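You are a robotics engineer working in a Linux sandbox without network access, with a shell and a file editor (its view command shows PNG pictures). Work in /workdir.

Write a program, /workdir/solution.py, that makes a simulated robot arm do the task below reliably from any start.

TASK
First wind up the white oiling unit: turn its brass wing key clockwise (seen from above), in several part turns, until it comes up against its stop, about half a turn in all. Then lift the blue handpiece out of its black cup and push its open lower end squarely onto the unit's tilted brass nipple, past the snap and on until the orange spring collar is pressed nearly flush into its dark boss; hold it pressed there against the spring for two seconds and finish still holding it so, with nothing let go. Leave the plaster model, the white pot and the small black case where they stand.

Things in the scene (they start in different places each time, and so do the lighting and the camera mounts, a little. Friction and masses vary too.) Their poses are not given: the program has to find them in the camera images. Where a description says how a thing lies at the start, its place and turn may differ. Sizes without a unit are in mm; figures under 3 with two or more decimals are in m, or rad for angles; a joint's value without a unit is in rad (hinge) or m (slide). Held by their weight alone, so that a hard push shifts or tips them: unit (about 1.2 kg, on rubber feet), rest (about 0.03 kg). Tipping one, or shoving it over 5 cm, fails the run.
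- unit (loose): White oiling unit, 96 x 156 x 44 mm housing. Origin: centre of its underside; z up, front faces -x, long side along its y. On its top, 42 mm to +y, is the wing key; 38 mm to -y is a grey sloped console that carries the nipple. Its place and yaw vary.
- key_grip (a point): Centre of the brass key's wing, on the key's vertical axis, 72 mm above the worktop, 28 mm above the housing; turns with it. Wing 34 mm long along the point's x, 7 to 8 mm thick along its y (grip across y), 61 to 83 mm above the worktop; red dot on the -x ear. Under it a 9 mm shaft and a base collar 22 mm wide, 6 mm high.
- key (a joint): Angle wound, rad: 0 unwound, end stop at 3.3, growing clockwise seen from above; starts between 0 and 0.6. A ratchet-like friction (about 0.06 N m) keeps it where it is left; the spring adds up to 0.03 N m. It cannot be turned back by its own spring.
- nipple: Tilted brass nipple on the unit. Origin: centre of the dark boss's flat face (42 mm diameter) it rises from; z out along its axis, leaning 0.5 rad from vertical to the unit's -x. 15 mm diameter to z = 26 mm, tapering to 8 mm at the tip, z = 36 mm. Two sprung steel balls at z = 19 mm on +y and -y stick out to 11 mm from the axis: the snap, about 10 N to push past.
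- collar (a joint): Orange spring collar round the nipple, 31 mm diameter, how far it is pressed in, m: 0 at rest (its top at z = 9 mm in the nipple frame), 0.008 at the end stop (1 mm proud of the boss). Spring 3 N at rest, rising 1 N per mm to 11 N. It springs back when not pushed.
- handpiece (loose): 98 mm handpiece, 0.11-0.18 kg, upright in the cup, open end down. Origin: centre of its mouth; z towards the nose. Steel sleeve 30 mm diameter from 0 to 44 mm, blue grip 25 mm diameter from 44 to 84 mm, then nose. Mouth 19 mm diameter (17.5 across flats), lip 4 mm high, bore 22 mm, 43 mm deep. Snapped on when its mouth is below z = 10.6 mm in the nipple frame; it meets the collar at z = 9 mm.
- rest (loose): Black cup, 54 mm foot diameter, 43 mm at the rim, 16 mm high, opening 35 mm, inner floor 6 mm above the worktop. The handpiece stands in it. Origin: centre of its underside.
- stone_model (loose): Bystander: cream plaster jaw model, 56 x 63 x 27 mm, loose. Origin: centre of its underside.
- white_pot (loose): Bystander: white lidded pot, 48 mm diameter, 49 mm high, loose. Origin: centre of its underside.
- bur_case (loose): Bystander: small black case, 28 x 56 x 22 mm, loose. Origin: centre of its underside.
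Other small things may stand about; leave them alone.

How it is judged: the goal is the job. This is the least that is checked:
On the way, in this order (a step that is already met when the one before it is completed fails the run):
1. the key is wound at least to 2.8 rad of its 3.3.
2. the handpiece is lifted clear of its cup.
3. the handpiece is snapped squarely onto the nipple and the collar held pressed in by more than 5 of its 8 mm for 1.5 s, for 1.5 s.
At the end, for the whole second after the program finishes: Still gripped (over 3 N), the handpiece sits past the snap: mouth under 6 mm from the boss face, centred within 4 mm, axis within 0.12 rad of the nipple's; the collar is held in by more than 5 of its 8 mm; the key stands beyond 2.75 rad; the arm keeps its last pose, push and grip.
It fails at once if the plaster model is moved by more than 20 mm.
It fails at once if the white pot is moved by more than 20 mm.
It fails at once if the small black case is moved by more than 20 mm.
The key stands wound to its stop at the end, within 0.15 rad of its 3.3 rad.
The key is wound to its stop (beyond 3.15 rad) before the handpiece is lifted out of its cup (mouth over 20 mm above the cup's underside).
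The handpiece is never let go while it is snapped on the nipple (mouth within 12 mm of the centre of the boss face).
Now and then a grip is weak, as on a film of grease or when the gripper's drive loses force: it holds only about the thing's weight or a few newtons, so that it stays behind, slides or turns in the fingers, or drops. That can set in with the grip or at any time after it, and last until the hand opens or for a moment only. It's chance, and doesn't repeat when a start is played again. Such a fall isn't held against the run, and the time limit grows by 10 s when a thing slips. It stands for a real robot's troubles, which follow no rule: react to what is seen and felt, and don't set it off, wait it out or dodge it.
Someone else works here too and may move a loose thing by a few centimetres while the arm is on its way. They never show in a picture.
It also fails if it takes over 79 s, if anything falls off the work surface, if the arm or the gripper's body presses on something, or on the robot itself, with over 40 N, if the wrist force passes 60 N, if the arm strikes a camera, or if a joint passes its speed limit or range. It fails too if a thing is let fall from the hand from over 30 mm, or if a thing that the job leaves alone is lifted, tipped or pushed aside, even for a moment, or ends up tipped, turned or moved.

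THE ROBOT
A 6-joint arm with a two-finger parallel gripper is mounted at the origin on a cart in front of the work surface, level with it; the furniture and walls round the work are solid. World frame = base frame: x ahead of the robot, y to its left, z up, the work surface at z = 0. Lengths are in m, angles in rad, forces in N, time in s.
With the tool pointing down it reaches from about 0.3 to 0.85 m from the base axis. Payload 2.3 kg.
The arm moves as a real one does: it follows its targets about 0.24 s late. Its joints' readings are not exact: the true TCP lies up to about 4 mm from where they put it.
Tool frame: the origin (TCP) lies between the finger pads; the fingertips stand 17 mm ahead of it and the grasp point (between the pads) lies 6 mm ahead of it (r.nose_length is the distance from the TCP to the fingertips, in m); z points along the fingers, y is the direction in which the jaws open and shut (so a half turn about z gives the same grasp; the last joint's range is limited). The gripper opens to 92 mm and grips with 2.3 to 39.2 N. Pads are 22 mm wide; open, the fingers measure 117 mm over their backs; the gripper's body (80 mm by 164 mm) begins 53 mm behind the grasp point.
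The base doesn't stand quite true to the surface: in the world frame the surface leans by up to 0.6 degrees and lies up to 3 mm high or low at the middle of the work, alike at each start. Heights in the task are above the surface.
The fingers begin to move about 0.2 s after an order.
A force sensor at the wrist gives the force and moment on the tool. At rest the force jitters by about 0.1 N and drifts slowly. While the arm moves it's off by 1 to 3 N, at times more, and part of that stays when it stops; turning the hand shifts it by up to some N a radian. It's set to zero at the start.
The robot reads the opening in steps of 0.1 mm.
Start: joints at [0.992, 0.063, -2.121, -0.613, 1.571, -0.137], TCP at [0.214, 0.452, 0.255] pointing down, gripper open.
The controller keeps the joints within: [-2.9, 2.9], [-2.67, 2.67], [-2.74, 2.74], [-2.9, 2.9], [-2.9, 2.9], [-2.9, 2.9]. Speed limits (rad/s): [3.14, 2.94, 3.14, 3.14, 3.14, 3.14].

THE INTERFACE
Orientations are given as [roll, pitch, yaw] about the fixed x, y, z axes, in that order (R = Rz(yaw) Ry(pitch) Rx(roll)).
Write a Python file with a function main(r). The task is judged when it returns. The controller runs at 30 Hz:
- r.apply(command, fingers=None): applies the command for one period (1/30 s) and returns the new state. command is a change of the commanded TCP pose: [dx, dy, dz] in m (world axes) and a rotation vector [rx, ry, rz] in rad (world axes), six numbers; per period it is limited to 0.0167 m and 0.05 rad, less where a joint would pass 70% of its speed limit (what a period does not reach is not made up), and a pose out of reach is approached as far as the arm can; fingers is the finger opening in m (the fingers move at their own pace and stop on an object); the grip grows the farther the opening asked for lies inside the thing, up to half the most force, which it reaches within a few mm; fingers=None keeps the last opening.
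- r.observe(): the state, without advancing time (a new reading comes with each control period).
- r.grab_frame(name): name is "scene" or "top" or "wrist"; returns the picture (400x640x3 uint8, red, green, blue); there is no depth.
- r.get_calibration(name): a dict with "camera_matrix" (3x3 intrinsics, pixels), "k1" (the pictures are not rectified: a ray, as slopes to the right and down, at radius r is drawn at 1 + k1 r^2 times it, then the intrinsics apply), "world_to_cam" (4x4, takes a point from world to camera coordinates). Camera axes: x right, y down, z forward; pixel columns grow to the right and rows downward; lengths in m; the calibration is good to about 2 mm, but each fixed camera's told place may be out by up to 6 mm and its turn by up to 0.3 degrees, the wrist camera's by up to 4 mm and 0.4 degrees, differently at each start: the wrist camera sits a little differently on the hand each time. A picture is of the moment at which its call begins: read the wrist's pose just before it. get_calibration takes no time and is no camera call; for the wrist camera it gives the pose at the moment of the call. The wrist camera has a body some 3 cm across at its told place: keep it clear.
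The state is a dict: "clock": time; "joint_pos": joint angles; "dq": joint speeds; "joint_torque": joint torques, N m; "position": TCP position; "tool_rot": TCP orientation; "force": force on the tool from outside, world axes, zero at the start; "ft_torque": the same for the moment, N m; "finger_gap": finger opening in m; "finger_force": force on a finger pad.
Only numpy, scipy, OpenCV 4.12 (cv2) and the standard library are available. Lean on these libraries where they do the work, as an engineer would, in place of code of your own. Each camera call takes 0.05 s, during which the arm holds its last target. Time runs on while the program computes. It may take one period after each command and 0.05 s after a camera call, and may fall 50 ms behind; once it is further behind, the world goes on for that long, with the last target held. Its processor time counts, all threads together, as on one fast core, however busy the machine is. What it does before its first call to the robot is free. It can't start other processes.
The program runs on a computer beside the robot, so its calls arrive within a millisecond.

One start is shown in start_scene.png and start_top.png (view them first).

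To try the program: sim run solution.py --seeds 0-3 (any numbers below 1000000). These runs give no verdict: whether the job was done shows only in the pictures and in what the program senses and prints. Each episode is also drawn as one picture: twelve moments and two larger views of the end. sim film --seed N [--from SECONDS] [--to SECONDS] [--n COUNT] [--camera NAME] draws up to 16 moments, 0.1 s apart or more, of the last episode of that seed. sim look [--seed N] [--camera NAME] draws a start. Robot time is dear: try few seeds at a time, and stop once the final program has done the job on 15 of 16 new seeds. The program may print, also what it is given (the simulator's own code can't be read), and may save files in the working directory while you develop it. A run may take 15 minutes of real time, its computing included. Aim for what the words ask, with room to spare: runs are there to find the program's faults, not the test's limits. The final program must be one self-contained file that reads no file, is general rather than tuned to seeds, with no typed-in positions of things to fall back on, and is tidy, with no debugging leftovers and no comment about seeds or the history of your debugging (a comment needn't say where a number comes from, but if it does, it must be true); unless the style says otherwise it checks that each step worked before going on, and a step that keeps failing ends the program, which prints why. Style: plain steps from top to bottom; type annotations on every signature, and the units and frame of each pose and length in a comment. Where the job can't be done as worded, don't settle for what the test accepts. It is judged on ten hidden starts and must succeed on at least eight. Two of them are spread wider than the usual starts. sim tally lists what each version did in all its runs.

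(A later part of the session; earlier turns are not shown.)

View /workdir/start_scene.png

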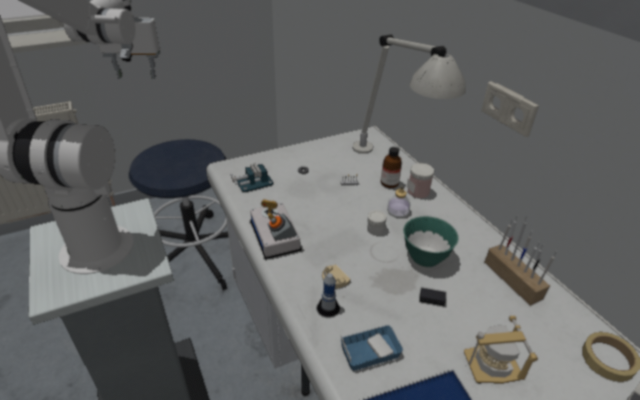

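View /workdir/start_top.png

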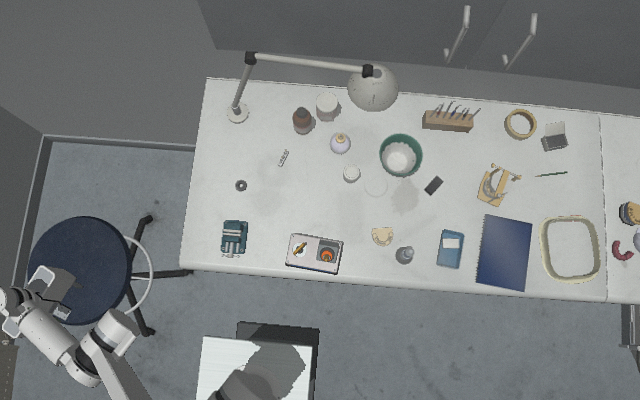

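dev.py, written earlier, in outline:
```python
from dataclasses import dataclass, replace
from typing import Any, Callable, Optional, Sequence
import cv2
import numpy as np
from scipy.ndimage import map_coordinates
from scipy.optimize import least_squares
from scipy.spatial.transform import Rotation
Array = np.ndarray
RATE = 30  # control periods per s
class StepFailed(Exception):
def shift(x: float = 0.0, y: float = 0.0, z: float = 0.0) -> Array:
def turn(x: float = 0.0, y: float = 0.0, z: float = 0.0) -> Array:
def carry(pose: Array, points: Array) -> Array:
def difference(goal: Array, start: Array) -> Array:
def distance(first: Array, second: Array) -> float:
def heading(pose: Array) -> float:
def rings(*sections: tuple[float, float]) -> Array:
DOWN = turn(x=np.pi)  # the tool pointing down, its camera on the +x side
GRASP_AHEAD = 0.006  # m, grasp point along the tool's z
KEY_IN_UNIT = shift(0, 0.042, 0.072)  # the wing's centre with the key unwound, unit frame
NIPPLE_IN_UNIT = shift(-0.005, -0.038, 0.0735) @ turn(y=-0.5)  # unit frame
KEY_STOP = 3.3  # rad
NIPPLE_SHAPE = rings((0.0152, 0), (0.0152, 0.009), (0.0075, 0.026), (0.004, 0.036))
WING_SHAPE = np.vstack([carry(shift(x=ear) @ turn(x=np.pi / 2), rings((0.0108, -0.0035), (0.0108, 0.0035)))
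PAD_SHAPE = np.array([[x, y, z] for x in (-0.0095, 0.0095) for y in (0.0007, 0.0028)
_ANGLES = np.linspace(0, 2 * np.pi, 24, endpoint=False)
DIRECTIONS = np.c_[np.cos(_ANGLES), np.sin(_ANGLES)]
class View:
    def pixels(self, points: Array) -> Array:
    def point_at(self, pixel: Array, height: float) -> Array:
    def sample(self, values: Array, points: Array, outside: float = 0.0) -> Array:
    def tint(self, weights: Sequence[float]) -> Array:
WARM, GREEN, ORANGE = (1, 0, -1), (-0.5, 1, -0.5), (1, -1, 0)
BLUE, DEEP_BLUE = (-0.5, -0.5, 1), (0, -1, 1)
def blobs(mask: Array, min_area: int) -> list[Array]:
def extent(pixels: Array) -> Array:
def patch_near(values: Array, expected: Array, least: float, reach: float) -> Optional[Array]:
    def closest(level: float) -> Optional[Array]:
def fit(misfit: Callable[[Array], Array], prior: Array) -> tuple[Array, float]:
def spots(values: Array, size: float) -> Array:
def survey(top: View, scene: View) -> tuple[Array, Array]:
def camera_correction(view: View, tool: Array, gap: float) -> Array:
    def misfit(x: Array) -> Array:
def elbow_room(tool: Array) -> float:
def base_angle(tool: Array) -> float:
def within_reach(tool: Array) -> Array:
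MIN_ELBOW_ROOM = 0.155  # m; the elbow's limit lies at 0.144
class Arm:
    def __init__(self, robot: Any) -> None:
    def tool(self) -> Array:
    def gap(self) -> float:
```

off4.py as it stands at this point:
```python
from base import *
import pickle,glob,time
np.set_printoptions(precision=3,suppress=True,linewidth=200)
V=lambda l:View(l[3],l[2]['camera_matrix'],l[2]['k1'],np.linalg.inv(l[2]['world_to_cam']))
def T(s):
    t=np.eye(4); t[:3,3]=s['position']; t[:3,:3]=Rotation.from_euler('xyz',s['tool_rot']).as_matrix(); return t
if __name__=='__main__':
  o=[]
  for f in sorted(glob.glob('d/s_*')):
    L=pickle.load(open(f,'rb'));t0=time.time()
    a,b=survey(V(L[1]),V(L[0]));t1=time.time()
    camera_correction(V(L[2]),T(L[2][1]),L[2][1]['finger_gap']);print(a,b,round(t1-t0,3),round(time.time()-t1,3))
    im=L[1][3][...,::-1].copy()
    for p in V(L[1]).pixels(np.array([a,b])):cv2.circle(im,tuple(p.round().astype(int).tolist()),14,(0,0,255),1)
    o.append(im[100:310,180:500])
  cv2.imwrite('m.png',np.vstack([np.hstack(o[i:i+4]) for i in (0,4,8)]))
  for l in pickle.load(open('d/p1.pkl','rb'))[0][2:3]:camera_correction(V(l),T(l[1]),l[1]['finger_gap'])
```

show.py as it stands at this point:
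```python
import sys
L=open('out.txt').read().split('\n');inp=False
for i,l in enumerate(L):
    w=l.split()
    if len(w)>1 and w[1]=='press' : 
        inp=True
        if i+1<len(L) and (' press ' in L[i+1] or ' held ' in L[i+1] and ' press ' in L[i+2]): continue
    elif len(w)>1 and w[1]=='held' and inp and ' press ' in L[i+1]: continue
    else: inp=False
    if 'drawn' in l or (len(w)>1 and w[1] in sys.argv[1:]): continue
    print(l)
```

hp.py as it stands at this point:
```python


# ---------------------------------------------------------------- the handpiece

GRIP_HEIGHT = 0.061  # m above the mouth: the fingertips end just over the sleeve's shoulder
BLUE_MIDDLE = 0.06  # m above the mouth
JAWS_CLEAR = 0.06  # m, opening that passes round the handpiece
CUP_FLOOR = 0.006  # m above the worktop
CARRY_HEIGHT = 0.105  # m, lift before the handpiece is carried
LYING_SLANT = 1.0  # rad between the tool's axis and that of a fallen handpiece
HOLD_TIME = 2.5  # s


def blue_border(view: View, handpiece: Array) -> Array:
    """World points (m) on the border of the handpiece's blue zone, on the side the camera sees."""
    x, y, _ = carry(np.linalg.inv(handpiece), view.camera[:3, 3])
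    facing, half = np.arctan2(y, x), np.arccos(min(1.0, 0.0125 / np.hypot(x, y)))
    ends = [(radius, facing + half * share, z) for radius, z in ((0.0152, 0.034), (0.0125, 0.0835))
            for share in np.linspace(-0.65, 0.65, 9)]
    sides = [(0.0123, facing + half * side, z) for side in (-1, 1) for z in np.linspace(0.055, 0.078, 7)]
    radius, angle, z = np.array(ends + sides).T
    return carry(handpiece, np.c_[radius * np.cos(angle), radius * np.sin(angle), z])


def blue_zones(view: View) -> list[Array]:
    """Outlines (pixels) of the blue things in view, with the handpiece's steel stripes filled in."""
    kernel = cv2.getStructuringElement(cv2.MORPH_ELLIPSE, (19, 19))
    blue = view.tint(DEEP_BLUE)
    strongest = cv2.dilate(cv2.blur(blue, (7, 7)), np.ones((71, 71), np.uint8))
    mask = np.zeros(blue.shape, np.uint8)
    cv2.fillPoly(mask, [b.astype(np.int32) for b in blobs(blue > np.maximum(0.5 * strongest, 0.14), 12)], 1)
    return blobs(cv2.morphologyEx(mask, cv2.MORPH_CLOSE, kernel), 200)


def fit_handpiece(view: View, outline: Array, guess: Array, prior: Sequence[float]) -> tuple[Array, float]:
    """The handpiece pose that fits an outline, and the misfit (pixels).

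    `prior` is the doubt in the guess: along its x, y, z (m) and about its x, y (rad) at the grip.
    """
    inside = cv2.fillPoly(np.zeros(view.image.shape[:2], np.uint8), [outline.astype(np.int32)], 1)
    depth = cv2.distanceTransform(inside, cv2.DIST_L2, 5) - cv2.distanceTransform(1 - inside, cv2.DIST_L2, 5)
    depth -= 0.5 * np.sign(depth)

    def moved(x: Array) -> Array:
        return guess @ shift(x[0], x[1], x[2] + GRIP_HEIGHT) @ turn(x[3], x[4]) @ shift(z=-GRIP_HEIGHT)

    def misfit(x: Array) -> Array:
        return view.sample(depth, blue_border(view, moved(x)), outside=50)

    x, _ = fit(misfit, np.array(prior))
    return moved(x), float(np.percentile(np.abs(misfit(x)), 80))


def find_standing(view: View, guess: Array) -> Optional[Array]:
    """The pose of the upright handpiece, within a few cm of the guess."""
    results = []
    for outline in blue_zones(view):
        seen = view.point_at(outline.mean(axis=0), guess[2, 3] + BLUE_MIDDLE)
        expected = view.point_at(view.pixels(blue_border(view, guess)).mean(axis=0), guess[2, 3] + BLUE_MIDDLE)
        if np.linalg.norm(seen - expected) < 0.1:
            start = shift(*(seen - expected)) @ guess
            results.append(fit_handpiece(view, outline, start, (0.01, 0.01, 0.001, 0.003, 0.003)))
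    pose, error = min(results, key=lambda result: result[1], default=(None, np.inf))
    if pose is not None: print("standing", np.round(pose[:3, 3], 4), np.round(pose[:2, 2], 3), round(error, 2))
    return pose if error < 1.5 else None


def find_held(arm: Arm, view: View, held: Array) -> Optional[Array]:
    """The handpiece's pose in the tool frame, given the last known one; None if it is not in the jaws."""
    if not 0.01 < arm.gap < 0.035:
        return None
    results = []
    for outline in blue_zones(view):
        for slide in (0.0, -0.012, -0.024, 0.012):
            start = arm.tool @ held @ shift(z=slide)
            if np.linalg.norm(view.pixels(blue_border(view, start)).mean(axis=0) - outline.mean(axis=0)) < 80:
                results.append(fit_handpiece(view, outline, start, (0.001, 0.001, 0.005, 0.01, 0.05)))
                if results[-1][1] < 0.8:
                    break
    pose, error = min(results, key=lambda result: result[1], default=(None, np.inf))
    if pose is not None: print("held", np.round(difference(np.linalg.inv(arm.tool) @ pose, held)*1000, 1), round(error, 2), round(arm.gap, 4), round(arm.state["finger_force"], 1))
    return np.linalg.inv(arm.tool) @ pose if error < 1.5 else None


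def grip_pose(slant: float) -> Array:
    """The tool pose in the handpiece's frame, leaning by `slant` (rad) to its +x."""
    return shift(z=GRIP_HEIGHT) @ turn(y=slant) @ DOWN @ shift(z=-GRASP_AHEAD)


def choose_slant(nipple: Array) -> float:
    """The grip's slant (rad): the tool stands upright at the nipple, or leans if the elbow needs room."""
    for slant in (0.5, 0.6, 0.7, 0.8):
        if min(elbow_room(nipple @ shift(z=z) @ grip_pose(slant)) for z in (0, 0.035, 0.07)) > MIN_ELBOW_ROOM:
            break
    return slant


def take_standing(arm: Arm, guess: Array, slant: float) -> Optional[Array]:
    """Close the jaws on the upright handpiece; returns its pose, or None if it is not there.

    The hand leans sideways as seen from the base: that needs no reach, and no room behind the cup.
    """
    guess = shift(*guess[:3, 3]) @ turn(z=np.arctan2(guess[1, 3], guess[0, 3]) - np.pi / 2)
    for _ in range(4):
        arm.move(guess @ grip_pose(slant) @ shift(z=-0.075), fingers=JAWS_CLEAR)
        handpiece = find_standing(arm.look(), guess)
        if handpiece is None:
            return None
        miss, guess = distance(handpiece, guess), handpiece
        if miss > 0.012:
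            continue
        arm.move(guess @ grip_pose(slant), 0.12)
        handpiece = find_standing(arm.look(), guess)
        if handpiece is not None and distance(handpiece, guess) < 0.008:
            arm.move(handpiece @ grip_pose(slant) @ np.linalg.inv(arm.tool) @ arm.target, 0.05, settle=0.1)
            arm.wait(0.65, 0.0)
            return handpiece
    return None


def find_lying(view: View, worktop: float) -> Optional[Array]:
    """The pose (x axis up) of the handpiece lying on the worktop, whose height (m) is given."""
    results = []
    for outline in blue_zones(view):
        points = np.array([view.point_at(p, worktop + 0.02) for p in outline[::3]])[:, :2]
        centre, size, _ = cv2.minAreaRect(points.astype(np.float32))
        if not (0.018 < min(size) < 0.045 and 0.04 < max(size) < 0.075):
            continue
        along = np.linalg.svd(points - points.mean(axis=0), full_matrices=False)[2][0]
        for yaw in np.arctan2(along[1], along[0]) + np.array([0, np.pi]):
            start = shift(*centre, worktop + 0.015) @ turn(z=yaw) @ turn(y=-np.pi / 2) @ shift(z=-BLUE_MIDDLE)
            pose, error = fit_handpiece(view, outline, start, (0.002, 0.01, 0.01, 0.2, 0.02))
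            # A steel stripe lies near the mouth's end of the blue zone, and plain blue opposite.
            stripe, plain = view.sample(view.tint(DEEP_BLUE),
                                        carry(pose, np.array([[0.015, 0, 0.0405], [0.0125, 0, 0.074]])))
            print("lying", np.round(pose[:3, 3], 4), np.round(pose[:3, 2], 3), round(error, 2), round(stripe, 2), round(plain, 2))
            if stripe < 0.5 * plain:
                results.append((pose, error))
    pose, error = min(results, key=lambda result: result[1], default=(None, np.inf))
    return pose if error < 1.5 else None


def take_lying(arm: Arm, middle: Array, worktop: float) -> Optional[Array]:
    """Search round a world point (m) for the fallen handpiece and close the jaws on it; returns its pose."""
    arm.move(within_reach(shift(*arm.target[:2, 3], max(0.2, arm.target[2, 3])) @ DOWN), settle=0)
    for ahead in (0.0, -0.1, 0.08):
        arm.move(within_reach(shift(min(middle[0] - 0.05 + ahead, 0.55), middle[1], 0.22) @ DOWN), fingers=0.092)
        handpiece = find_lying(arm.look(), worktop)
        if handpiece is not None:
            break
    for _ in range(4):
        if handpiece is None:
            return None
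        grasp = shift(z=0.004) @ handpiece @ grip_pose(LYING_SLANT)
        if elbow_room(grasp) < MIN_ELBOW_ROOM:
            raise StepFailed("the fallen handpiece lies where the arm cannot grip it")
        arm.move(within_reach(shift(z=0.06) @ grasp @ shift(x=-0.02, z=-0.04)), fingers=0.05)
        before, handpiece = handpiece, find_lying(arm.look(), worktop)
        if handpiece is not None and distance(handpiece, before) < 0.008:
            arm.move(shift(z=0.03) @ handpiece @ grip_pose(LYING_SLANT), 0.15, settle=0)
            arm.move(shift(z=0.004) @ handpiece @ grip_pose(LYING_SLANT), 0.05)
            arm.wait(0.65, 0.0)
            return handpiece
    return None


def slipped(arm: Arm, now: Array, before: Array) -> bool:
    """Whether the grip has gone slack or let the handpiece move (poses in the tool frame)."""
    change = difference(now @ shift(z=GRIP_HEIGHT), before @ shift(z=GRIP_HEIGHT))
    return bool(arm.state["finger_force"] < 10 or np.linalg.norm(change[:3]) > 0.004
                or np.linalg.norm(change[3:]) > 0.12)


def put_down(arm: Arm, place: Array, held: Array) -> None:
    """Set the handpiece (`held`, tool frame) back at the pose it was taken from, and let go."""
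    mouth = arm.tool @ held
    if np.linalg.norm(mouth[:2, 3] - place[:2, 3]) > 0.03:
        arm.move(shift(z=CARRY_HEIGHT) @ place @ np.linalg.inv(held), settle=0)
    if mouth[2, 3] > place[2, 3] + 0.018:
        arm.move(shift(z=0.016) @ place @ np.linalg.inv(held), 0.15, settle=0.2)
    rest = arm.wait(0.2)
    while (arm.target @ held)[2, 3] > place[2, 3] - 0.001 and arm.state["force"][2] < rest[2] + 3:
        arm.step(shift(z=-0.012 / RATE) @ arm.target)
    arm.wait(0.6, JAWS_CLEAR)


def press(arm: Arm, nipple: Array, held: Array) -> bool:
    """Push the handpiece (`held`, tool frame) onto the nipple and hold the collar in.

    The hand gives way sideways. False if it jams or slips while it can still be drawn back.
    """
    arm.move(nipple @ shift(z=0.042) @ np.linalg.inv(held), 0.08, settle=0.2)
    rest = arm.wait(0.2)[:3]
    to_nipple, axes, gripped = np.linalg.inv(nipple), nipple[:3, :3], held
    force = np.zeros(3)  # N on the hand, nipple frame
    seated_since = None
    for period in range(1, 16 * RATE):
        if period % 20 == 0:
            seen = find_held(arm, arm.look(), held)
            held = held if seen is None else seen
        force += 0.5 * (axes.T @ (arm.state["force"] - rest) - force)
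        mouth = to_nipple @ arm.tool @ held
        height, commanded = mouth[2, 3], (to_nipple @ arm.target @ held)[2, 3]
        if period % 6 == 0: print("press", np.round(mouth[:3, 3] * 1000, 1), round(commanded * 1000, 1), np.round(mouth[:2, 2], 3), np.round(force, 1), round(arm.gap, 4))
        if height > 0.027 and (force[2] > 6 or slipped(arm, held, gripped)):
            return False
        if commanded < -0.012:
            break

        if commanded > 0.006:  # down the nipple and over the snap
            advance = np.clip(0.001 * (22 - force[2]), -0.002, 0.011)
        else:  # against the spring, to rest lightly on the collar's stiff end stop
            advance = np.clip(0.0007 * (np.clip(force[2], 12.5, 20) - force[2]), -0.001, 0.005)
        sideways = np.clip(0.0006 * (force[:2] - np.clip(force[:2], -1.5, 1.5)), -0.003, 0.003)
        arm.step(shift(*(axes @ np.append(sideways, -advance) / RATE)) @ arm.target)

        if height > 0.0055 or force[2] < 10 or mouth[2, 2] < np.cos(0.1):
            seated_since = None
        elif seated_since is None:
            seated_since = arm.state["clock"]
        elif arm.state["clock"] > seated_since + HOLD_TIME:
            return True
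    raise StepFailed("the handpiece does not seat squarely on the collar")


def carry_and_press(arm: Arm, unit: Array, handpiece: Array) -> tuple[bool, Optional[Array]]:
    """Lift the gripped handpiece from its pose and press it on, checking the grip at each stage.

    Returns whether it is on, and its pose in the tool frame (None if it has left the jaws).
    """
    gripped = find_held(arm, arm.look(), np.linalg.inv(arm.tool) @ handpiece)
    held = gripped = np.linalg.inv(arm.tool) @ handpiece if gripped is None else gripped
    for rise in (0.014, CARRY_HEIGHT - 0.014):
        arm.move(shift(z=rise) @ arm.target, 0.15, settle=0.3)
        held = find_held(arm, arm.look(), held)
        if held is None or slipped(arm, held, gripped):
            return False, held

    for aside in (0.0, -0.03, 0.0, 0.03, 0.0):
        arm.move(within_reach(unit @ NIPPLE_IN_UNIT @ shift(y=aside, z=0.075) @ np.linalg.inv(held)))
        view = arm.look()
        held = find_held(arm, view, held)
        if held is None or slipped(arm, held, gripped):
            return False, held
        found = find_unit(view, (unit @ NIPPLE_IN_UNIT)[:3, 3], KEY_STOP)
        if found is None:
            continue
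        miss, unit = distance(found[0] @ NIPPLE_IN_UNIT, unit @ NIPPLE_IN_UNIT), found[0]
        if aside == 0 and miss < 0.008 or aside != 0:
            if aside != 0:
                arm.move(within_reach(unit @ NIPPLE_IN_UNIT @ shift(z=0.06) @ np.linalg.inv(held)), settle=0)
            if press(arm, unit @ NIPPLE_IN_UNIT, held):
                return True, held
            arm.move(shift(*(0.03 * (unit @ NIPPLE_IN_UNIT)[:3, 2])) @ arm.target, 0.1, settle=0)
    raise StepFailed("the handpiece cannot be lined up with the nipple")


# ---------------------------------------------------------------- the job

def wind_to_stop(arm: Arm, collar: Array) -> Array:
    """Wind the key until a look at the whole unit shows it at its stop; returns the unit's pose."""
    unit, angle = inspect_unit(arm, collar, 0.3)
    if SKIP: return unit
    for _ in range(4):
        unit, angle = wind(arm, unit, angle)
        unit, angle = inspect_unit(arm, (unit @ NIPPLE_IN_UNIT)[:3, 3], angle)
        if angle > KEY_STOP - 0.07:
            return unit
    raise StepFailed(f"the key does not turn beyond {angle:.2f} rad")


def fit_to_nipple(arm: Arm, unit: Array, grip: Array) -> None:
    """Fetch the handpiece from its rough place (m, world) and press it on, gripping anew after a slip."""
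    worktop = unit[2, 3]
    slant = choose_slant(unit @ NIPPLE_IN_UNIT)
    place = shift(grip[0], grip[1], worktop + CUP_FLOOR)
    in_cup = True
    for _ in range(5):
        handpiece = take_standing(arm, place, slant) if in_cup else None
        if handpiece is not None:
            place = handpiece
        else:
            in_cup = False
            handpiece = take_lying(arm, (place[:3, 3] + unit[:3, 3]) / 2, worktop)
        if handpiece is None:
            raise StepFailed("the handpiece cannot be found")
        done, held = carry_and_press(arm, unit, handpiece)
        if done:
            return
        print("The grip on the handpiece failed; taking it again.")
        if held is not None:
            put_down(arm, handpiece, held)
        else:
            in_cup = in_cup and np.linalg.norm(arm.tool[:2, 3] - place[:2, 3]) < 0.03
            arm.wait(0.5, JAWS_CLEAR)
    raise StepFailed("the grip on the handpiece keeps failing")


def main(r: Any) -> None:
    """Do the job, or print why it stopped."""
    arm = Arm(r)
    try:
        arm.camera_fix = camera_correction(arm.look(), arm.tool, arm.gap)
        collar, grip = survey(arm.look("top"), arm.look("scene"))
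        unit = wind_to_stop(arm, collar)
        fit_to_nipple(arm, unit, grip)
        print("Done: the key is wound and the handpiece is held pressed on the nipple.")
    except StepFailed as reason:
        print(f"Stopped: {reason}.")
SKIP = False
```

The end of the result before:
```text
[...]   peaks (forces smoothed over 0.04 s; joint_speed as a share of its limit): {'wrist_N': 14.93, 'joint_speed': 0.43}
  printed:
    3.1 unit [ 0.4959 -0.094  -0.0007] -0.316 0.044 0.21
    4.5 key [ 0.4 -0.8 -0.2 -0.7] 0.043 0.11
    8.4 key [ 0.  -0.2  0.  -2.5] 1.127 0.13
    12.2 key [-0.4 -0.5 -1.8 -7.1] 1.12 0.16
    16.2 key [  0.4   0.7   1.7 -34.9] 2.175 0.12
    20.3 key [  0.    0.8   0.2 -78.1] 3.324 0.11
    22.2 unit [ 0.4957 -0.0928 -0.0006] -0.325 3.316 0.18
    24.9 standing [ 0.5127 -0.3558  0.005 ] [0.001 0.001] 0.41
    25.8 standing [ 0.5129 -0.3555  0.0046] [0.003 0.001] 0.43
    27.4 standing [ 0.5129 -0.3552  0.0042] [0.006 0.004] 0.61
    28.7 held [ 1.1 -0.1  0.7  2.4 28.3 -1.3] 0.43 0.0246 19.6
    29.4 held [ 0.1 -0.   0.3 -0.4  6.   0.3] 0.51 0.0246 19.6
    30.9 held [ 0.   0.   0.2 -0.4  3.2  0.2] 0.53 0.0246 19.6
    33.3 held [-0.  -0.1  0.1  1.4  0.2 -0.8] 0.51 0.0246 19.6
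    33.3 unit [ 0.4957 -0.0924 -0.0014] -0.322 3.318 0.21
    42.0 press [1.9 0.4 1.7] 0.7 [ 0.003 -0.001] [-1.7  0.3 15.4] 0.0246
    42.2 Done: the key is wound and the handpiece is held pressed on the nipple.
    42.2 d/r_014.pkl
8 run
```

```bash
cd /workdir; cat > off9.py <<'E'
import dev
from dev import *
from off4 import V,T
import pickle
dev.print=lambda *a:None
obs=[]
for k in range(5,15):
    log,tr=pickle.load(open(f'd/r_{k:03d}.pkl','rb'))
    fix=camera_correction(V(log[0]),T(log[0][1]),log[0][1]['finger_gap']);c,g=survey(V(log[1]),V(log[2]))
    def W(l):
        v=V(l);v.camera=v.camera@fix;return v
    u,a=find_unit(W(log[9]),c,3.3)
    ii=[i for i in range(10,len(log)) if log[i][1]['finger_gap']>.05]
    p=find_standing(W(log[ii[-2]]),shift(g[0],g[1],u[2,3]+.006));p=shift(*p[:2,3],u[2,3]+.006)
    vs=[]
    for i in ii[-2:]:
        v=W(log[i]);ol=min(blue_zones(v),key=lambda o:np.linalg.norm(o.mean(0)-v.pixels(blue_border(v,p)).mean(0)))
        inside=cv2.fillPoly(np.zeros((400,640),np.uint8),[ol.astype(np.int32)],1)
        d=cv2.distanceTransform(inside,cv2.DIST_L2,5)-cv2.distanceTransform(1-inside,cv2.DIST_L2,5);d-=.5*np.sign(d);vs.append((v,d))
    obs.append((p,vs))
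def border(view,h,q):
    x,y,_=carry(np.linalg.inv(h),view.camera[:3,3]);facing,half=np.arctan2(y,x),np.arccos(.0125/np.hypot(x,y))
    ends=[(r,facing+half*s,z) for r,z in ((q[0],q[1]),(q[2],q[3])) for s in np.linspace(-.65,.65,9)]
    sides=[(r,facing+half*s,z) for s in(-1,1) for r,z in zip(np.linspace(q[4],q[5],7),np.linspace(.055,.078,7))]
    r,a,z=np.array(ends+sides).T;return carry(h,np.c_[r*np.cos(a),r*np.sin(a),z])
def res(x,s=0):
    o=[v.sample(d,border(v,shift(*x[6+3*i:9+3*i])@p,x[:6])) for i,(p,vs) in enumerate(obs) for v,d in vs]
    return np.array(o) if s else np.r_[np.concatenate(o),x[8::3]/.0005,(x[3]-.0838)/.0002]
x0=np.r_[.0152,.034,.0125,.0835,.0123,.0123,np.zeros(30)]
f=least_squares(res,x0,loss='soft_l1',f_scale=.5,x_scale=.001);print(f.x*1000,f.cost);print(res(f.x,1)[1::2].mean(0),res(f.x,1)[::2].mean(0))
E
python3 off9.py
```

```text
[15.004 33.359 12.138 83.242 12.193 11.918 -0.036  0.037  0.175 -0.147 -0.435  0.244  0.081 -0.06  -0.007 -0.06  -0.309 -0.889 -0.37  -0.739 -0.018 -0.119 -0.576 -0.845  0.322 -0.243 -0.386 -0.028
 -0.638 -0.256 -0.273 -0.613 -0.377  0.013  0.023 -0.488] 45.093164212114864
[ 0.34   0.255  0.108  0.141  0.107  0.046  0.047  0.018 -0.028  0.273  0.064  0.141 -0.101 -0.019 -0.186 -0.229 -0.414 -0.456  0.081  0.096  0.042 -0.032 -0.006  0.215 -0.671 -0.12   0.026  0.133
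  0.347  0.47   0.582 -0.171] [ 0.19  -0.054  0.013 -0.261 -0.32  -0.258 -0.27  -0.243 -0.436 -0.146  0.122  0.265  0.371  0.143 -0.02   0.16  -0.012 -0.189 -0.071 -0.067  0.165  0.234  0.236  0.237 -0.791 -0.602 -0.564 -0.303
 -0.24  -0.083  0.008 -0.438]
```

```bash
cd /workdir; python3 - <<'E'
s=open('hp.py').read()
s=s.replace("((0.0152, 0.034), (0.0125, 0.0835))","((0.015, 0.0334), (0.0121, 0.0832))")
s=s.replace("""    sides = [(0.0123, facing + half * side, z) for side in (-1, 1) for z in np.linspace(0.055, 0.078, 7)]""",
"""    sides = [(radius, facing + half * side, z) for side in (-1, 1)
             for radius, z in np.linspace((0.0122, 0.055), (0.0119, 0.078), 7)]""")
open('hp.py','w').write(s)
E
cat > fault.py <<'E'

SKIP = FAULT[0] != 'key'
_S=dict(f=.092,n=0,t=None,on=False,done=False)
def _hook(s,c,f):
    st=s.r.observe(); t=st['clock']; kind,when,dur,gap=FAULT
    if f is not None:
        if f==0 and _S['f']>0: _S['n']+=1; _S['t']=t
        if f>0 and _S['on']: _S['on']=False; _S['done']=True
        _S['f']=f
    if not _S['done'] and _S['n']==(2 if kind=='key' else 1) and _S['f']==0 and t>=_S['t']+when:
        if not _S['on']: print('FAULT on')
        _S['on']=True
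        if t>_S['t']+when+dur: _S['on']=False; _S['done']=True
    return c,(gap if _S['on'] else _S['f'])
E
mk(){ (cat base.py arm.py key.py hp.py wrap.py; echo "FAULT=$2"; cat fault.py) > f_$1.py; }
mk key "('key',0,99,.0074)"; mk stay "('hp',0,99,.0251)"; mk drop "('hp',3.9,.4,.03)"; mk press "('hp',8.5,99,.0246)"
(sim run f_key.py --seeds 20;  sim run f_stay.py --seeds 21; sim run f_drop.py --seeds 22,23; ) > out.txt; python3 show.py cam;  sim run f_press.py --seeds 24
```

```text
seed 20: ran (42.37 s)
  peaks (forces smoothed over 0.04 s; joint_speed as a share of its limit): {'wrist_N': 14.21, 'joint_speed': 0.43}; upsets: ['unit was moved 26 mm at 2.0 s']
  printed:
    3.2 unit [ 4.839e-01 -1.240e-01 -2.000e-04] 0.157 0.078 0.19
    4.5 key [ 0.6 -0.4  0.1 -8.8] 0.069 0.15
    8.4 key [ 0.4 -0.4  0.  -9. ] 1.137 0.11
    9.1 FAULT on
    11.8 key [ -0.5   0.   -0.  -42.3] 2.176 0.17
    15.7 key [ 0.2  0.6 -0.1  1. ] 2.177 0.1
    19.6 stop 0.23373675831037308 0.00702
    20.2 key [  0.5  -0.1   0.4 -64.7] 3.321 0.13
    21.9 unit [ 0.4837 -0.1235 -0.0009] 0.157 3.318 0.26
    24.6 standing [ 0.5447 -0.4206  0.0045] [-0.    -0.001] 0.51
    26.3 standing [ 0.5441 -0.421   0.0046] [-0.    -0.006] 0.41
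    27.5 held [ 0.   0.3  0.1 -0.5  1.7  0.3] 0.45 0.0246 19.6
    28.2 held [ 1.  -0.1  1.7  1.9 -9.2 -1. ] 0.39 0.0246 19.6
    29.7 held [ 0.1 -0.2  0.4  1.1  6.1 -0.6] 0.41 0.0246 19.6
    32.5 held [ 0.   0.3 -0.1 -3.5 -1.1  1.9] 0.37 0.0246 19.6
    32.5 unit [ 0.4834 -0.1232 -0.001 ] 0.154 3.32 0.21
    40.8 press [ 0.9 -0.3  3. ] 1.7 [ 0.013 -0.004] [-0.5  1.5 15.1] 0.0246
    40.9 held [ 0.   0.   0.  -0.3  0.7  0.1] 0.37 0.0246 19.6
    41.1 Done: the key is wound and the handpiece is held pressed on the nipple.
    41.1 d/r_015.pkl
1 run
seed 21: ran (29.9 s)
  peaks (forces smoothed over 0.04 s; joint_speed as a share of its limit): {'wrist_N': 12.78, 'joint_speed': 0.36}
  printed:
    3.3 unit [ 0.5435 -0.1391 -0.0014] 0.315 0.019 0.14
    6.0 standing [ 0.5075 -0.4547  0.0043] [0.001 0.   ] 0.31
    7.6 standing [ 0.5075 -0.455   0.0042] [0.003 0.002] 0.41
    8.1 FAULT on
    8.8 held [ 0.1  0.4  0.3 -5.3  3.5  2.9] 0.33 0.0252 0.1
    9.6 held [ 6.4  0.3 11.7 -2.1 -3.   1.2] 0.43 0.0251 0.2
    9.6 The grip on the handpiece failed; taking it again.
    11.7 standing [ 0.5082 -0.4544  0.0034] [ 0.002 -0.001] 0.33
    13.4 standing [ 0.5078 -0.4551  0.004 ] [0.004 0.001] 0.41
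    14.6 held [ 0.2  0.2  0.1 -3.3  7.3  1.8] 0.38 0.0246 19.6
    15.3 held [ 0.1  0.1  0.2 -1.5  2.3  0.9] 0.35 0.0246 19.6
    16.8 held [ 0.1  0.   0.  -0.4  2.4  0.2] 0.35 0.0246 19.6
    19.8 held [-0.1 -0.1 -0.1  0.9 -3.  -0.5] 0.37 0.0246 19.6
    19.8 unit [ 0.5429 -0.1386 -0.0017] 0.317 3.171 0.15
    28.5 press [ 1.3 -0.5  1.9] 0.5 [-0. -0.] [-0.8  1.3 13.9] 0.0246
    28.6 Done: the key is wound and the handpiece is held pressed on the nipple.
    28.6 d/r_016.pkl
1 run
seed 22: ran (37.66 s, 0.12 s of it while the program computed)
  peaks (forces smoothed over 0.04 s; joint_speed as a share of its limit): {'wrist_N': 26.18, 'joint_speed': 0.46}
  printed:
    3.2 unit [ 0.5342 -0.1176 -0.0016] 0.128 0.29 0.18
    5.8 standing [ 0.5531 -0.3223  0.004 ] [ 0.001 -0.002] 0.34
    7.5 standing [ 0.5532 -0.3226  0.0044] [ 0.003 -0.003] 0.47
    8.7 held [ 0.1  0.2  0.1 -0.6  0.9  0.3] 0.4 0.0246 19.6
    9.4 held [-0.2 -0.   0.   0.6 -2.9 -0.3] 0.39 0.0246 19.6
    10.9 held [ 0.   0.   0.  -0.4  0.9  0.2] 0.35 0.0246 19.6
    11.9 FAULT on
    13.6 The grip on the handpiece failed; taking it again.
    15.8 lying [ 0.4509 -0.1774  0.0102] [ 0.059 -0.998  0.001] 0.58 0.51 0.05
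    15.8 lying [ 0.4568 -0.2937  0.0111] [-0.042  0.999 -0.008] 0.24 0.02 0.53
    18.0 lying [ 0.451  -0.1793  0.0087] [ 0.058 -0.995  0.078] 0.58 0.51 0.02
    18.0 lying [ 0.457  -0.2953  0.0123] [-0.044  0.999 -0.021] 0.34 0.01 0.51
    21.1 held [  -9.5   -2.5   13.1    5.7 -229.9  -12.3] 1.33 0.0246 20.2
    21.8 held [-0.2 -0.4  0.5  3.5 -0.2 -3.3] 1.08 0.0246 20.2
    23.3 held [ 0.1 -0.   0.1  0.3  4.5 -0.1] 1.05 0.0246 20.2
    25.6 held [-0.3  0.1  0.1 -1.9 -8.4  1.5] 1.14 0.0246 20.2
    25.6 unit [ 0.5335 -0.1035 -0.0011] 0.091 3.433 0.19
    26.6 held [ 0.  -0.2 -0.1  1.8 -1.5 -1.7] 1.14 0.0246 20.2
    26.6 unit [ 0.5335 -0.1034 -0.0009] 0.091 3.434 0.2
    36.1 press [9.1 0.3 0. ] -0.8 [-0.029 -0.001] [-0.   1.5 17.5] 0.0246
    36.3 Done: the key is wound and the handpiece is held pressed on the nipple.
    36.3 d/r_017.pkl
seed 23: stopped at 18.83 s: the force at the wrist passed 60 N (18.83 s)
  peaks (forces smoothed over 0.04 s; joint_speed as a share of its limit): {'wrist_N': 61.11, 'joint_speed': 0.51}; upsets: ['unit was moved 27 mm at 1.8 s']
  printed:
    3.0 unit [ 0.6082  0.005  -0.0021] 0.034 0.502 0.2
    5.7 standing [ 0.565  -0.3628  0.0043] [ 0.003 -0.002] 0.31
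    7.3 standing [ 0.5649 -0.3635  0.0041] [ 0.003 -0.003] 0.35
    8.6 held [-0.   0.2 -0.1 -2.3 -1.8  1.3] 0.35 0.0246 19.6
    9.3 held [-0.   0.  -0.  -0.2 -0.4  0.1] 0.35 0.0246 19.6
    10.8 held [-0.  -0.   0.1  0.6 -0.2 -0.3] 0.27 0.0246 19.6
    11.8 FAULT on
    13.4 The grip on the handpiece failed; taking it again.
    15.9 lying [ 0.5444 -0.0486 -0.0025] [ 0.229 -0.967  0.11 ] 0.41 0.58 0.15
    15.9 lying [ 0.5712 -0.1628  0.0131] [-0.217  0.975 -0.037] 0.24 0.08 0.56
    18.0 lying [ 0.548  -0.0503  0.0094] [ 0.208 -0.975  0.083] 0.66 0.57 0.07
    18.0 lying [ 0.573  -0.1634  0.0128] [-0.222  0.975 -0.005] 0.28 0.07 0.57
2 run

seed 24: ran (24.0 s)
  peaks (forces smoothed over 0.04 s; joint_speed as a share of its limit): {'wrist_N': 13.33, 'joint_speed': 0.38}; upsets: ['unit was moved 35 mm at 2.4 s']
  printed:
    0.1 cam [4.7 2.8 2.1 5.8] 0.16
    3.5 unit [ 0.5381 -0.206  -0.0027] 0.023 0.363 0.31
    6.2 standing [ 0.5587 -0.4164  0.0033] [ 0.002 -0.002] 0.38
    7.9 standing [ 0.558  -0.4171  0.0041] [ 0.003 -0.003] 0.45
    9.1 held [-0.1  0.1 -0.   0.8 -2.1 -0.4] 0.44 0.0246 19.6
    9.8 held [ 0.2  0.1 -0.3 -0.8  0.9  0.4] 0.36 0.0246 19.6
    11.3 held [-0.3 -0.2  0.   2.9 -5.  -1.6] 0.36 0.0246 19.6
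    14.0 held [-0.1  0.   0.1  0.1  0.7 -0.1] 0.45 0.0246 19.6
    14.0 unit [ 0.538  -0.2054 -0.0014] 0.021 3.501 0.22
    15.4 press [ 1.   0.3 42.7] 40.2 [-0.003  0.001] [-0.2  0.1  0. ] 0.0246
    15.6 press [ 0.8  0.3 41. ] 38.0 [-0.002  0.   ] [-0.1 -0.1  0. ] 0.0246
    15.8 press [ 0.7  0.4 38.8] 35.8 [-0.002  0.   ] [-0.  -0.1  0.2] 0.0246
    15.9 held [ 0.   0.   0.1 -0.3  1.2  0.2] 0.42 0.0246 19.6
    16.1 press [ 0.7  0.4 36.2] 33.5 [-0.003  0.001] [-0.3 -0.2  0.1] 0.0246
    16.3 press [ 0.8  0.3 34.4] 31.3 [-0.003  0.001] [-0.3 -0.1  0.1] 0.0246
    16.5 press [ 0.7  0.4 32.2] 29.1 [-0.003  0.001] [-0.2 -0.2  0. ] 0.0246
    16.7 held [ 0.1 -0.1  0.2  1.4  3.5 -0.7] 0.43 0.0246 19.6
    16.7 press [ 0.7  0.5 29.3] 26.7 [-0.007 -0.001] [-0.3 -0.1  0.3] 0.0246
    16.9 FAULT on
    16.9 press [ 0.8  0.5 27.5] 24.5 [-0.007 -0.001] [-0.2 -0.3 -0. ] 0.0246
    17.1 press [ 0.8  0.5 25.4] 22.3 [-0.007 -0.001] [-0.3  0.   0.1] 0.0246
    17.4 held [-0.2 -0.  -0.   0.2 -4.8 -0.1] 0.4 0.0248 8.0
    17.4 press [ 0.6  0.1 23.5] 20.2 [-0.002 -0.   ] [-0.5 -0.7  1.6] 0.0248
    17.6 press [ 0.8  0.1 21.2] 18.0 [-0.002 -0.   ] [-0.7 -0.3  4.5] 0.0248
    17.8 press [ 0.4  0.4 18.8] 15.8 [-0.001 -0.001] [-0.3 -1.   1.9] 0.0248
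    18.0 press [ 0.3  0.6 16.6] 13.6 [-0.001 -0.001] [-0.1 -1.4  0.1] 0.0248
    18.1 held [ 0.2  0.1  0.1 -1.3  5.2  0.7] 0.42 0.0248 7.8
    18.2 press [ 0.4  0.4 13.8] 11.2 [-0.006  0.   ] [-0.7 -2.6 -1.9] 0.0248
    18.4 press [ 0.8  0.7 12. ] 9.0 [-0.007 -0.   ] [-0.4 -0.3 -0.3] 0.0248
    18.6 press [ 1.1  0.5 10. ] 6.8 [-0.008  0.   ] [-0.2  0.5  2.8] 0.0248
    18.8 held [-0.3  0.   0.  -0.2 -7.1  0.1] 0.47 0.0248 7.7
    18.9 press [0.8 0.2 7.6] 5.3 [-0.001  0.001] [0.1 0.7 5.3] 0.0248
    19.1 press [0.8 0.1 6.4] 4.4 [-0.001  0.001] [0.3 0.7 6.9] 0.0248
    19.3 press [0.8 0.1 5.5] 3.7 [-0.001  0.001] [0.4 0.7 7.8] 0.0248
    19.5 held [-0.2 -0.  -0.   0.8 -4.9 -0.5] 0.46 0.0248 7.7
    19.5 press [0.7 0.  4.9] 3.2 [0.004 0.   ] [0.3 0.9 8.7] 0.0248
    19.7 press [ 0.8 -0.   4.2] 2.7 [0.004 0.001] [0.3 0.9 9.3] 0.0248
    19.9 press [ 0.9 -0.1  3.8] 2.3 [0.004 0.001] [0.2 0.9 9.8] 0.0248
    20.1 press [ 0.9 -0.1  3.4] 1.9 [0.004 0.001] [ 0.3  1.  10. ] 0.0248
    20.2 held [-0.1 -0.1  0.   1.1 -2.7 -0.6] 0.41 0.0248 7.7
    20.4 press [ 0.9 -0.1  3.1] 1.7 [ 0.006 -0.   ] [ 0.3  1.  10.5] 0.0248
    20.6 press [ 0.9 -0.1  2.8] 1.4 [ 0.006 -0.   ] [ 0.2  1.1 10.7] 0.0248
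    20.8 press [ 1.  -0.1  2.6] 1.2 [ 0.006 -0.   ] [ 0.5  1.1 11.2] 0.0248
    21.0 held [-0.3  0.1  0.3 -1.  -3.3  0.5] 0.35 0.0248 7.8
    21.0 press [ 0.8 -0.3  2.4] 0.9 [0.009 0.001] [ 0.2  1.8 13.6] 0.0248
    21.2 press [ 0.9 -0.3  2.3] 0.9 [0.009 0.001] [-0.   1.9 14.2] 0.0248
    21.4 press [ 0.9 -0.3  2.3] 0.9 [0.009 0.001] [-0.1  1.9 14.4] 0.0248
    21.7 held [-0.1 -0.   0.1  0.3 -0.8 -0.1] 0.41 0.0248 7.8
    21.7 press [ 0.7 -0.3  2.3] 0.9 [0.01  0.001] [-0.2  1.8 14.3] 0.0248
    21.9 press [ 0.7 -0.3  2.3] 0.9 [0.01  0.001] [-0.1  1.8 14.4] 0.0248
    22.1 press [ 0.7 -0.3  2.3] 0.9 [0.01  0.001] [-0.1  1.6 14.5] 0.0248
    22.3 press [ 0.7 -0.3  2.3] 0.9 [0.01  0.001] [-0.2  1.7 14.6] 0.0248
    22.4 held [ 0.  -0.   0.  -0.   0.3  0. ] 0.42 0.0248 7.8
    22.5 press [ 0.7 -0.3  2.3] 0.9 [0.009 0.001] [-0.4  1.7 14.3] 0.0248
    22.7 Done: the key is wound and the handpiece is held pressed on the nipple.
    22.7 d/r_018.pkl
seed 24 drawn, picture: /workdir/pics/film_48_24.png
1 run
```

```bash
cd /workdir; python3 -c "
import pickle,numpy as np
np.set_printoptions(precision=3,suppress=True,linewidth=200)
for k,a in ((12,27.0),(15,27.3),(13,27.5)):
  log,tr=pickle.load(open(f'd/r_{k:03d}.pkl','rb'))
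  for s in tr[::2]:
    if a<s['clock']<a+1.1: print(round(s['clock'],2),s['position'],s['force'],round(s['finger_gap'],4),round(s['finger_force'],1))
  print()
"; sim film --seed 23 --from 11 --to 19 --n 8 --camera scene; sim tally
```

```text
27.03 [ 0.564 -0.365  0.069] [-1.698 -0.405 -0.107] 0.0246 19.6
27.1 [ 0.564 -0.365  0.069] [-1.61  -0.165 -0.422] 0.0246 19.6
27.17 [ 0.564 -0.365  0.069] [-1.679 -0.129 -0.439] 0.0246 19.6
27.28 [ 0.564 -0.365  0.069] [-1.571 -0.132 -0.166] 0.0246 19.6
27.35 [ 0.564 -0.365  0.069] [-1.125  0.041  0.254] 0.0246 19.6
27.42 [ 0.564 -0.365  0.069] [-1.052 -0.103  1.111] 0.0246 19.6
27.48 [ 0.563 -0.365  0.069] [-1.628 -0.141 -1.799] 0.0246 19.6
27.55 [ 0.563 -0.365  0.071] [-1.603 -0.016 -1.605] 0.0247 9.3
27.62 [ 0.563 -0.365  0.074] [-2.032 -0.295 -1.633] 0.0246 19.6
27.68 [ 0.564 -0.365  0.078] [-1.366  0.032 -1.257] 0.0246 19.6
27.75 [ 0.564 -0.366  0.081] [-1.859 -0.359 -1.08 ] 0.0246 19.6
27.82 [ 0.564 -0.366  0.082] [-1.669 -0.109 -1.199] 0.0246 19.6
27.88 [ 0.564 -0.365  0.083] [-1.511 -0.337 -1.801] 0.0246 19.6
28.0 [ 0.564 -0.365  0.082] [-1.541 -0.235 -1.884] 0.0246 19.6
28.07 [ 0.564 -0.365  0.082] [-1.592 -0.381 -1.819] 0.0246 19.6

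27.37 [ 0.542 -0.423  0.07 ] [ 0.235 -1.597  0.153] 0.0246 19.6
27.43 [ 0.542 -0.423  0.07 ] [ 0.057 -1.474  0.075] 0.0246 19.6
27.55 [ 0.542 -0.423  0.07 ] [ 0.37  -1.772 -0.089] 0.0248 4.2
27.62 [ 0.542 -0.423  0.07 ] [ 0.373 -1.871  0.06 ] 0.0248 3.7
27.68 [ 0.542 -0.423  0.07 ] [ 0.435 -1.944  0.07 ] 0.0248 3.6
27.75 [ 0.542 -0.423  0.07 ] [ 0.172 -2.017 -1.09 ] 0.0248 3.6
27.82 [ 0.542 -0.423  0.072] [ 0.62  -1.644 -1.043] 0.0248 3.6
27.88 [ 0.542 -0.423  0.075] [ 0.358 -1.597 -1.865] 0.0246 19.6
27.95 [ 0.542 -0.423  0.079] [ 0.003 -1.702 -1.731] 0.0246 19.6
28.02 [ 0.542 -0.423  0.082] [ 0.722 -1.452 -1.173] 0.0246 19.6
28.08 [ 0.543 -0.424  0.083] [ 0.266 -1.903 -1.339] 0.0246 19.6
28.15 [ 0.542 -0.423  0.084] [ 0.254 -1.827 -1.398] 0.0246 19.6
28.27 [ 0.542 -0.423  0.083] [ 0.394 -1.667 -1.556] 0.0246 19.6
28.33 [ 0.542 -0.423  0.083] [ 0.451 -1.714 -1.53 ] 0.0246 19.6
28.4 [ 0.542 -0.423  0.084] [ 0.41  -1.705 -1.56 ] 0.0246 19.6

27.57 [ 0.557 -0.419  0.069] [ 0.549 -0.253 -0.353] 0.0246 19.6
27.63 [ 0.557 -0.419  0.069] [ 0.731 -0.117  0.257] 0.0246 19.6
27.75 [ 0.557 -0.419  0.069] [ 0.571 -0.065  0.5  ] 0.0246 19.6
27.82 [ 0.557 -0.419  0.069] [ 0.723 -0.177  0.681] 0.0246 19.6
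27.88 [ 0.557 -0.419  0.069] [ 0.936 -0.421  1.088] 0.0246 19.6
27.95 [ 0.557 -0.419  0.069] [ 0.855 -0.683 -0.281] 0.0246 19.6
28.02 [ 0.556 -0.418  0.07 ] [ 0.343 -0.187 -1.899] 0.0246 19.6
28.08 [ 0.556 -0.418  0.072] [ 0.345 -0.352 -1.863] 0.0246 19.6
28.15 [ 0.557 -0.419  0.076] [ 0.536 -0.161 -2.077] 0.0246 19.6
28.22 [ 0.557 -0.419  0.08 ] [ 0.694 -0.082 -1.495] 0.0246 19.6
28.28 [ 0.557 -0.419  0.082] [ 0.343  0.29  -1.414] 0.0246 19.6
28.35 [ 0.557 -0.419  0.083] [ 0.659 -0.117 -1.447] 0.0246 19.6
28.42 [ 0.557 -0.419  0.083] [ 0.427  0.034 -1.694] 0.0246 19.6
28.53 [ 0.557 -0.419  0.082] [ 0.601 -0.09  -1.812] 0.0246 19.6

picture: /workdir/pics/part_0_23.png
version 1, probe0.py: 1 runs, on seeds 1; peak wrist force 0 N, highest fall 0 mm, largest shift of a thing to be left alone 0 mm
version 2, probe1.py: 1 runs, on seeds 1; peak wrist force 1 N, highest fall 0 mm, largest shift of a thing to be left alone 0 mm
version 3, probe2.py: 14 runs, on seeds 4-17; peak wrist force 0 N, highest fall 0 mm, largest shift of a thing to be left alone 0 mm
version 4, probe2.py: 12 runs, on seeds 6-17; peak wrist force 0 N, highest fall 0 mm, largest shift of a thing to be left alone 0 mm
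version 5, dev.py: 2 runs, on seeds 11,17; peak wrist force 6 N, highest fall 0 mm, largest shift of a thing to be left alone 0 mm
version 6, dev.py: 1 runs, on seeds 11; peak wrist force 32 N, highest fall 0 mm, largest shift of a thing to be left alone 0 mm
version 7, dev.py: 4 runs, on seeds 5,10,14,16; peak wrist force 13 N, highest fall 0 mm, largest shift of a thing to be left alone 0 mm
version 8, dev.py: 8 runs, on seeds 14,16,20-25; peak wrist force 15 N, highest fall 0 mm, largest shift of a thing to be left alone 0 mm
version 9, f_key.py: 1 runs, on seeds 20; peak wrist force 14 N, highest fall 0 mm, largest shift of a thing to be left alone 0 mm
version 10, f_stay.py: 1 runs, on seeds 21; peak wrist force 13 N, highest fall 0 mm, largest shift of a thing to be left alone 0 mm
version 11, f_drop.py: 2 runs, on seeds 22-23; peak wrist force 61 N, highest fall 95 mm, largest shift of a thing to be left alone 0 mm
version 12, f_press.py: 1 runs, on seeds 24; peak wrist force 13 N, highest fall 0 mm, largest shift of a thing to be left alone 0 mm
The program as it stands hasn't run.
```

View /workdir/pics/part_0_23.png

```bash
cd /workdir; python3 -c "
import pickle,numpy as np,glob
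for f in sorted(glob.glob('d/r_*')):
  log,tr=pickle.load(open(f,'rb'))
  cur=None;t0=0;ev=[]
  for s in tr:
    if s['f'] is not None:
      if s['f']==0 and cur!=0:t0=s['clock']
      cur=s['f']
    if cur==0 and s['clock']>t0+.65 and s['finger_force']<17: ev.append((round(s['clock']-t0,2),round(s['finger_force'],1),round(s['finger_gap'],4)))
  print(f,len(ev),ev[:2],ev[-1:])
"
```

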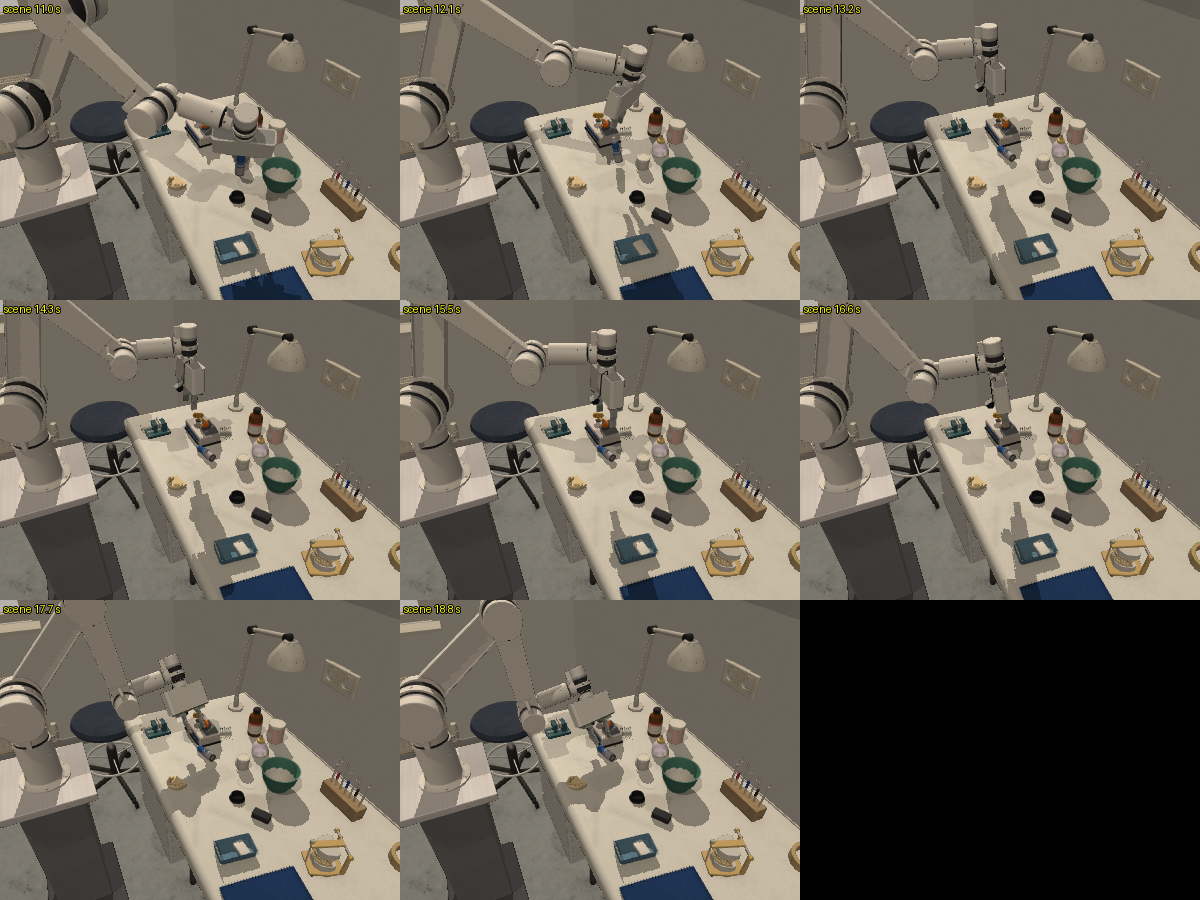

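```text
d/r_000.pkl 0 [] []
d/r_001.pkl 0 [] []
d/r_002.pkl 0 [] []
d/r_003.pkl 0 [] []
d/r_004.pkl 0 [] []
d/r_005.pkl 0 [] []
d/r_006.pkl 0 [] []
d/r_007.pkl 0 [] []
d/r_008.pkl 0 [] []
d/r_009.pkl 0 [] []
d/r_010.pkl 0 [] []
d/r_011.pkl 0 [] []
d/r_012.pkl 2 [(0.98, 10.7, 0.0247), (1.02, 9.3, 0.0247)] [(1.02, 9.3, 0.0247)]
d/r_013.pkl 0 [] []
d/r_014.pkl 0 [] []
d/r_015.pkl 10 [(0.72, 6.5, 0.0248), (0.75, 4.2, 0.0248)] [(1.02, 3.6, 0.0248)]
d/r_016.pkl 0 [] []
d/r_017.pkl 18 [(0.67, 0.0, 0.0004), (0.7, 0.0, 0.0004)] [(1.23, 0.0, 0.0004)]
d/r_018.pkl 0 [] []
```

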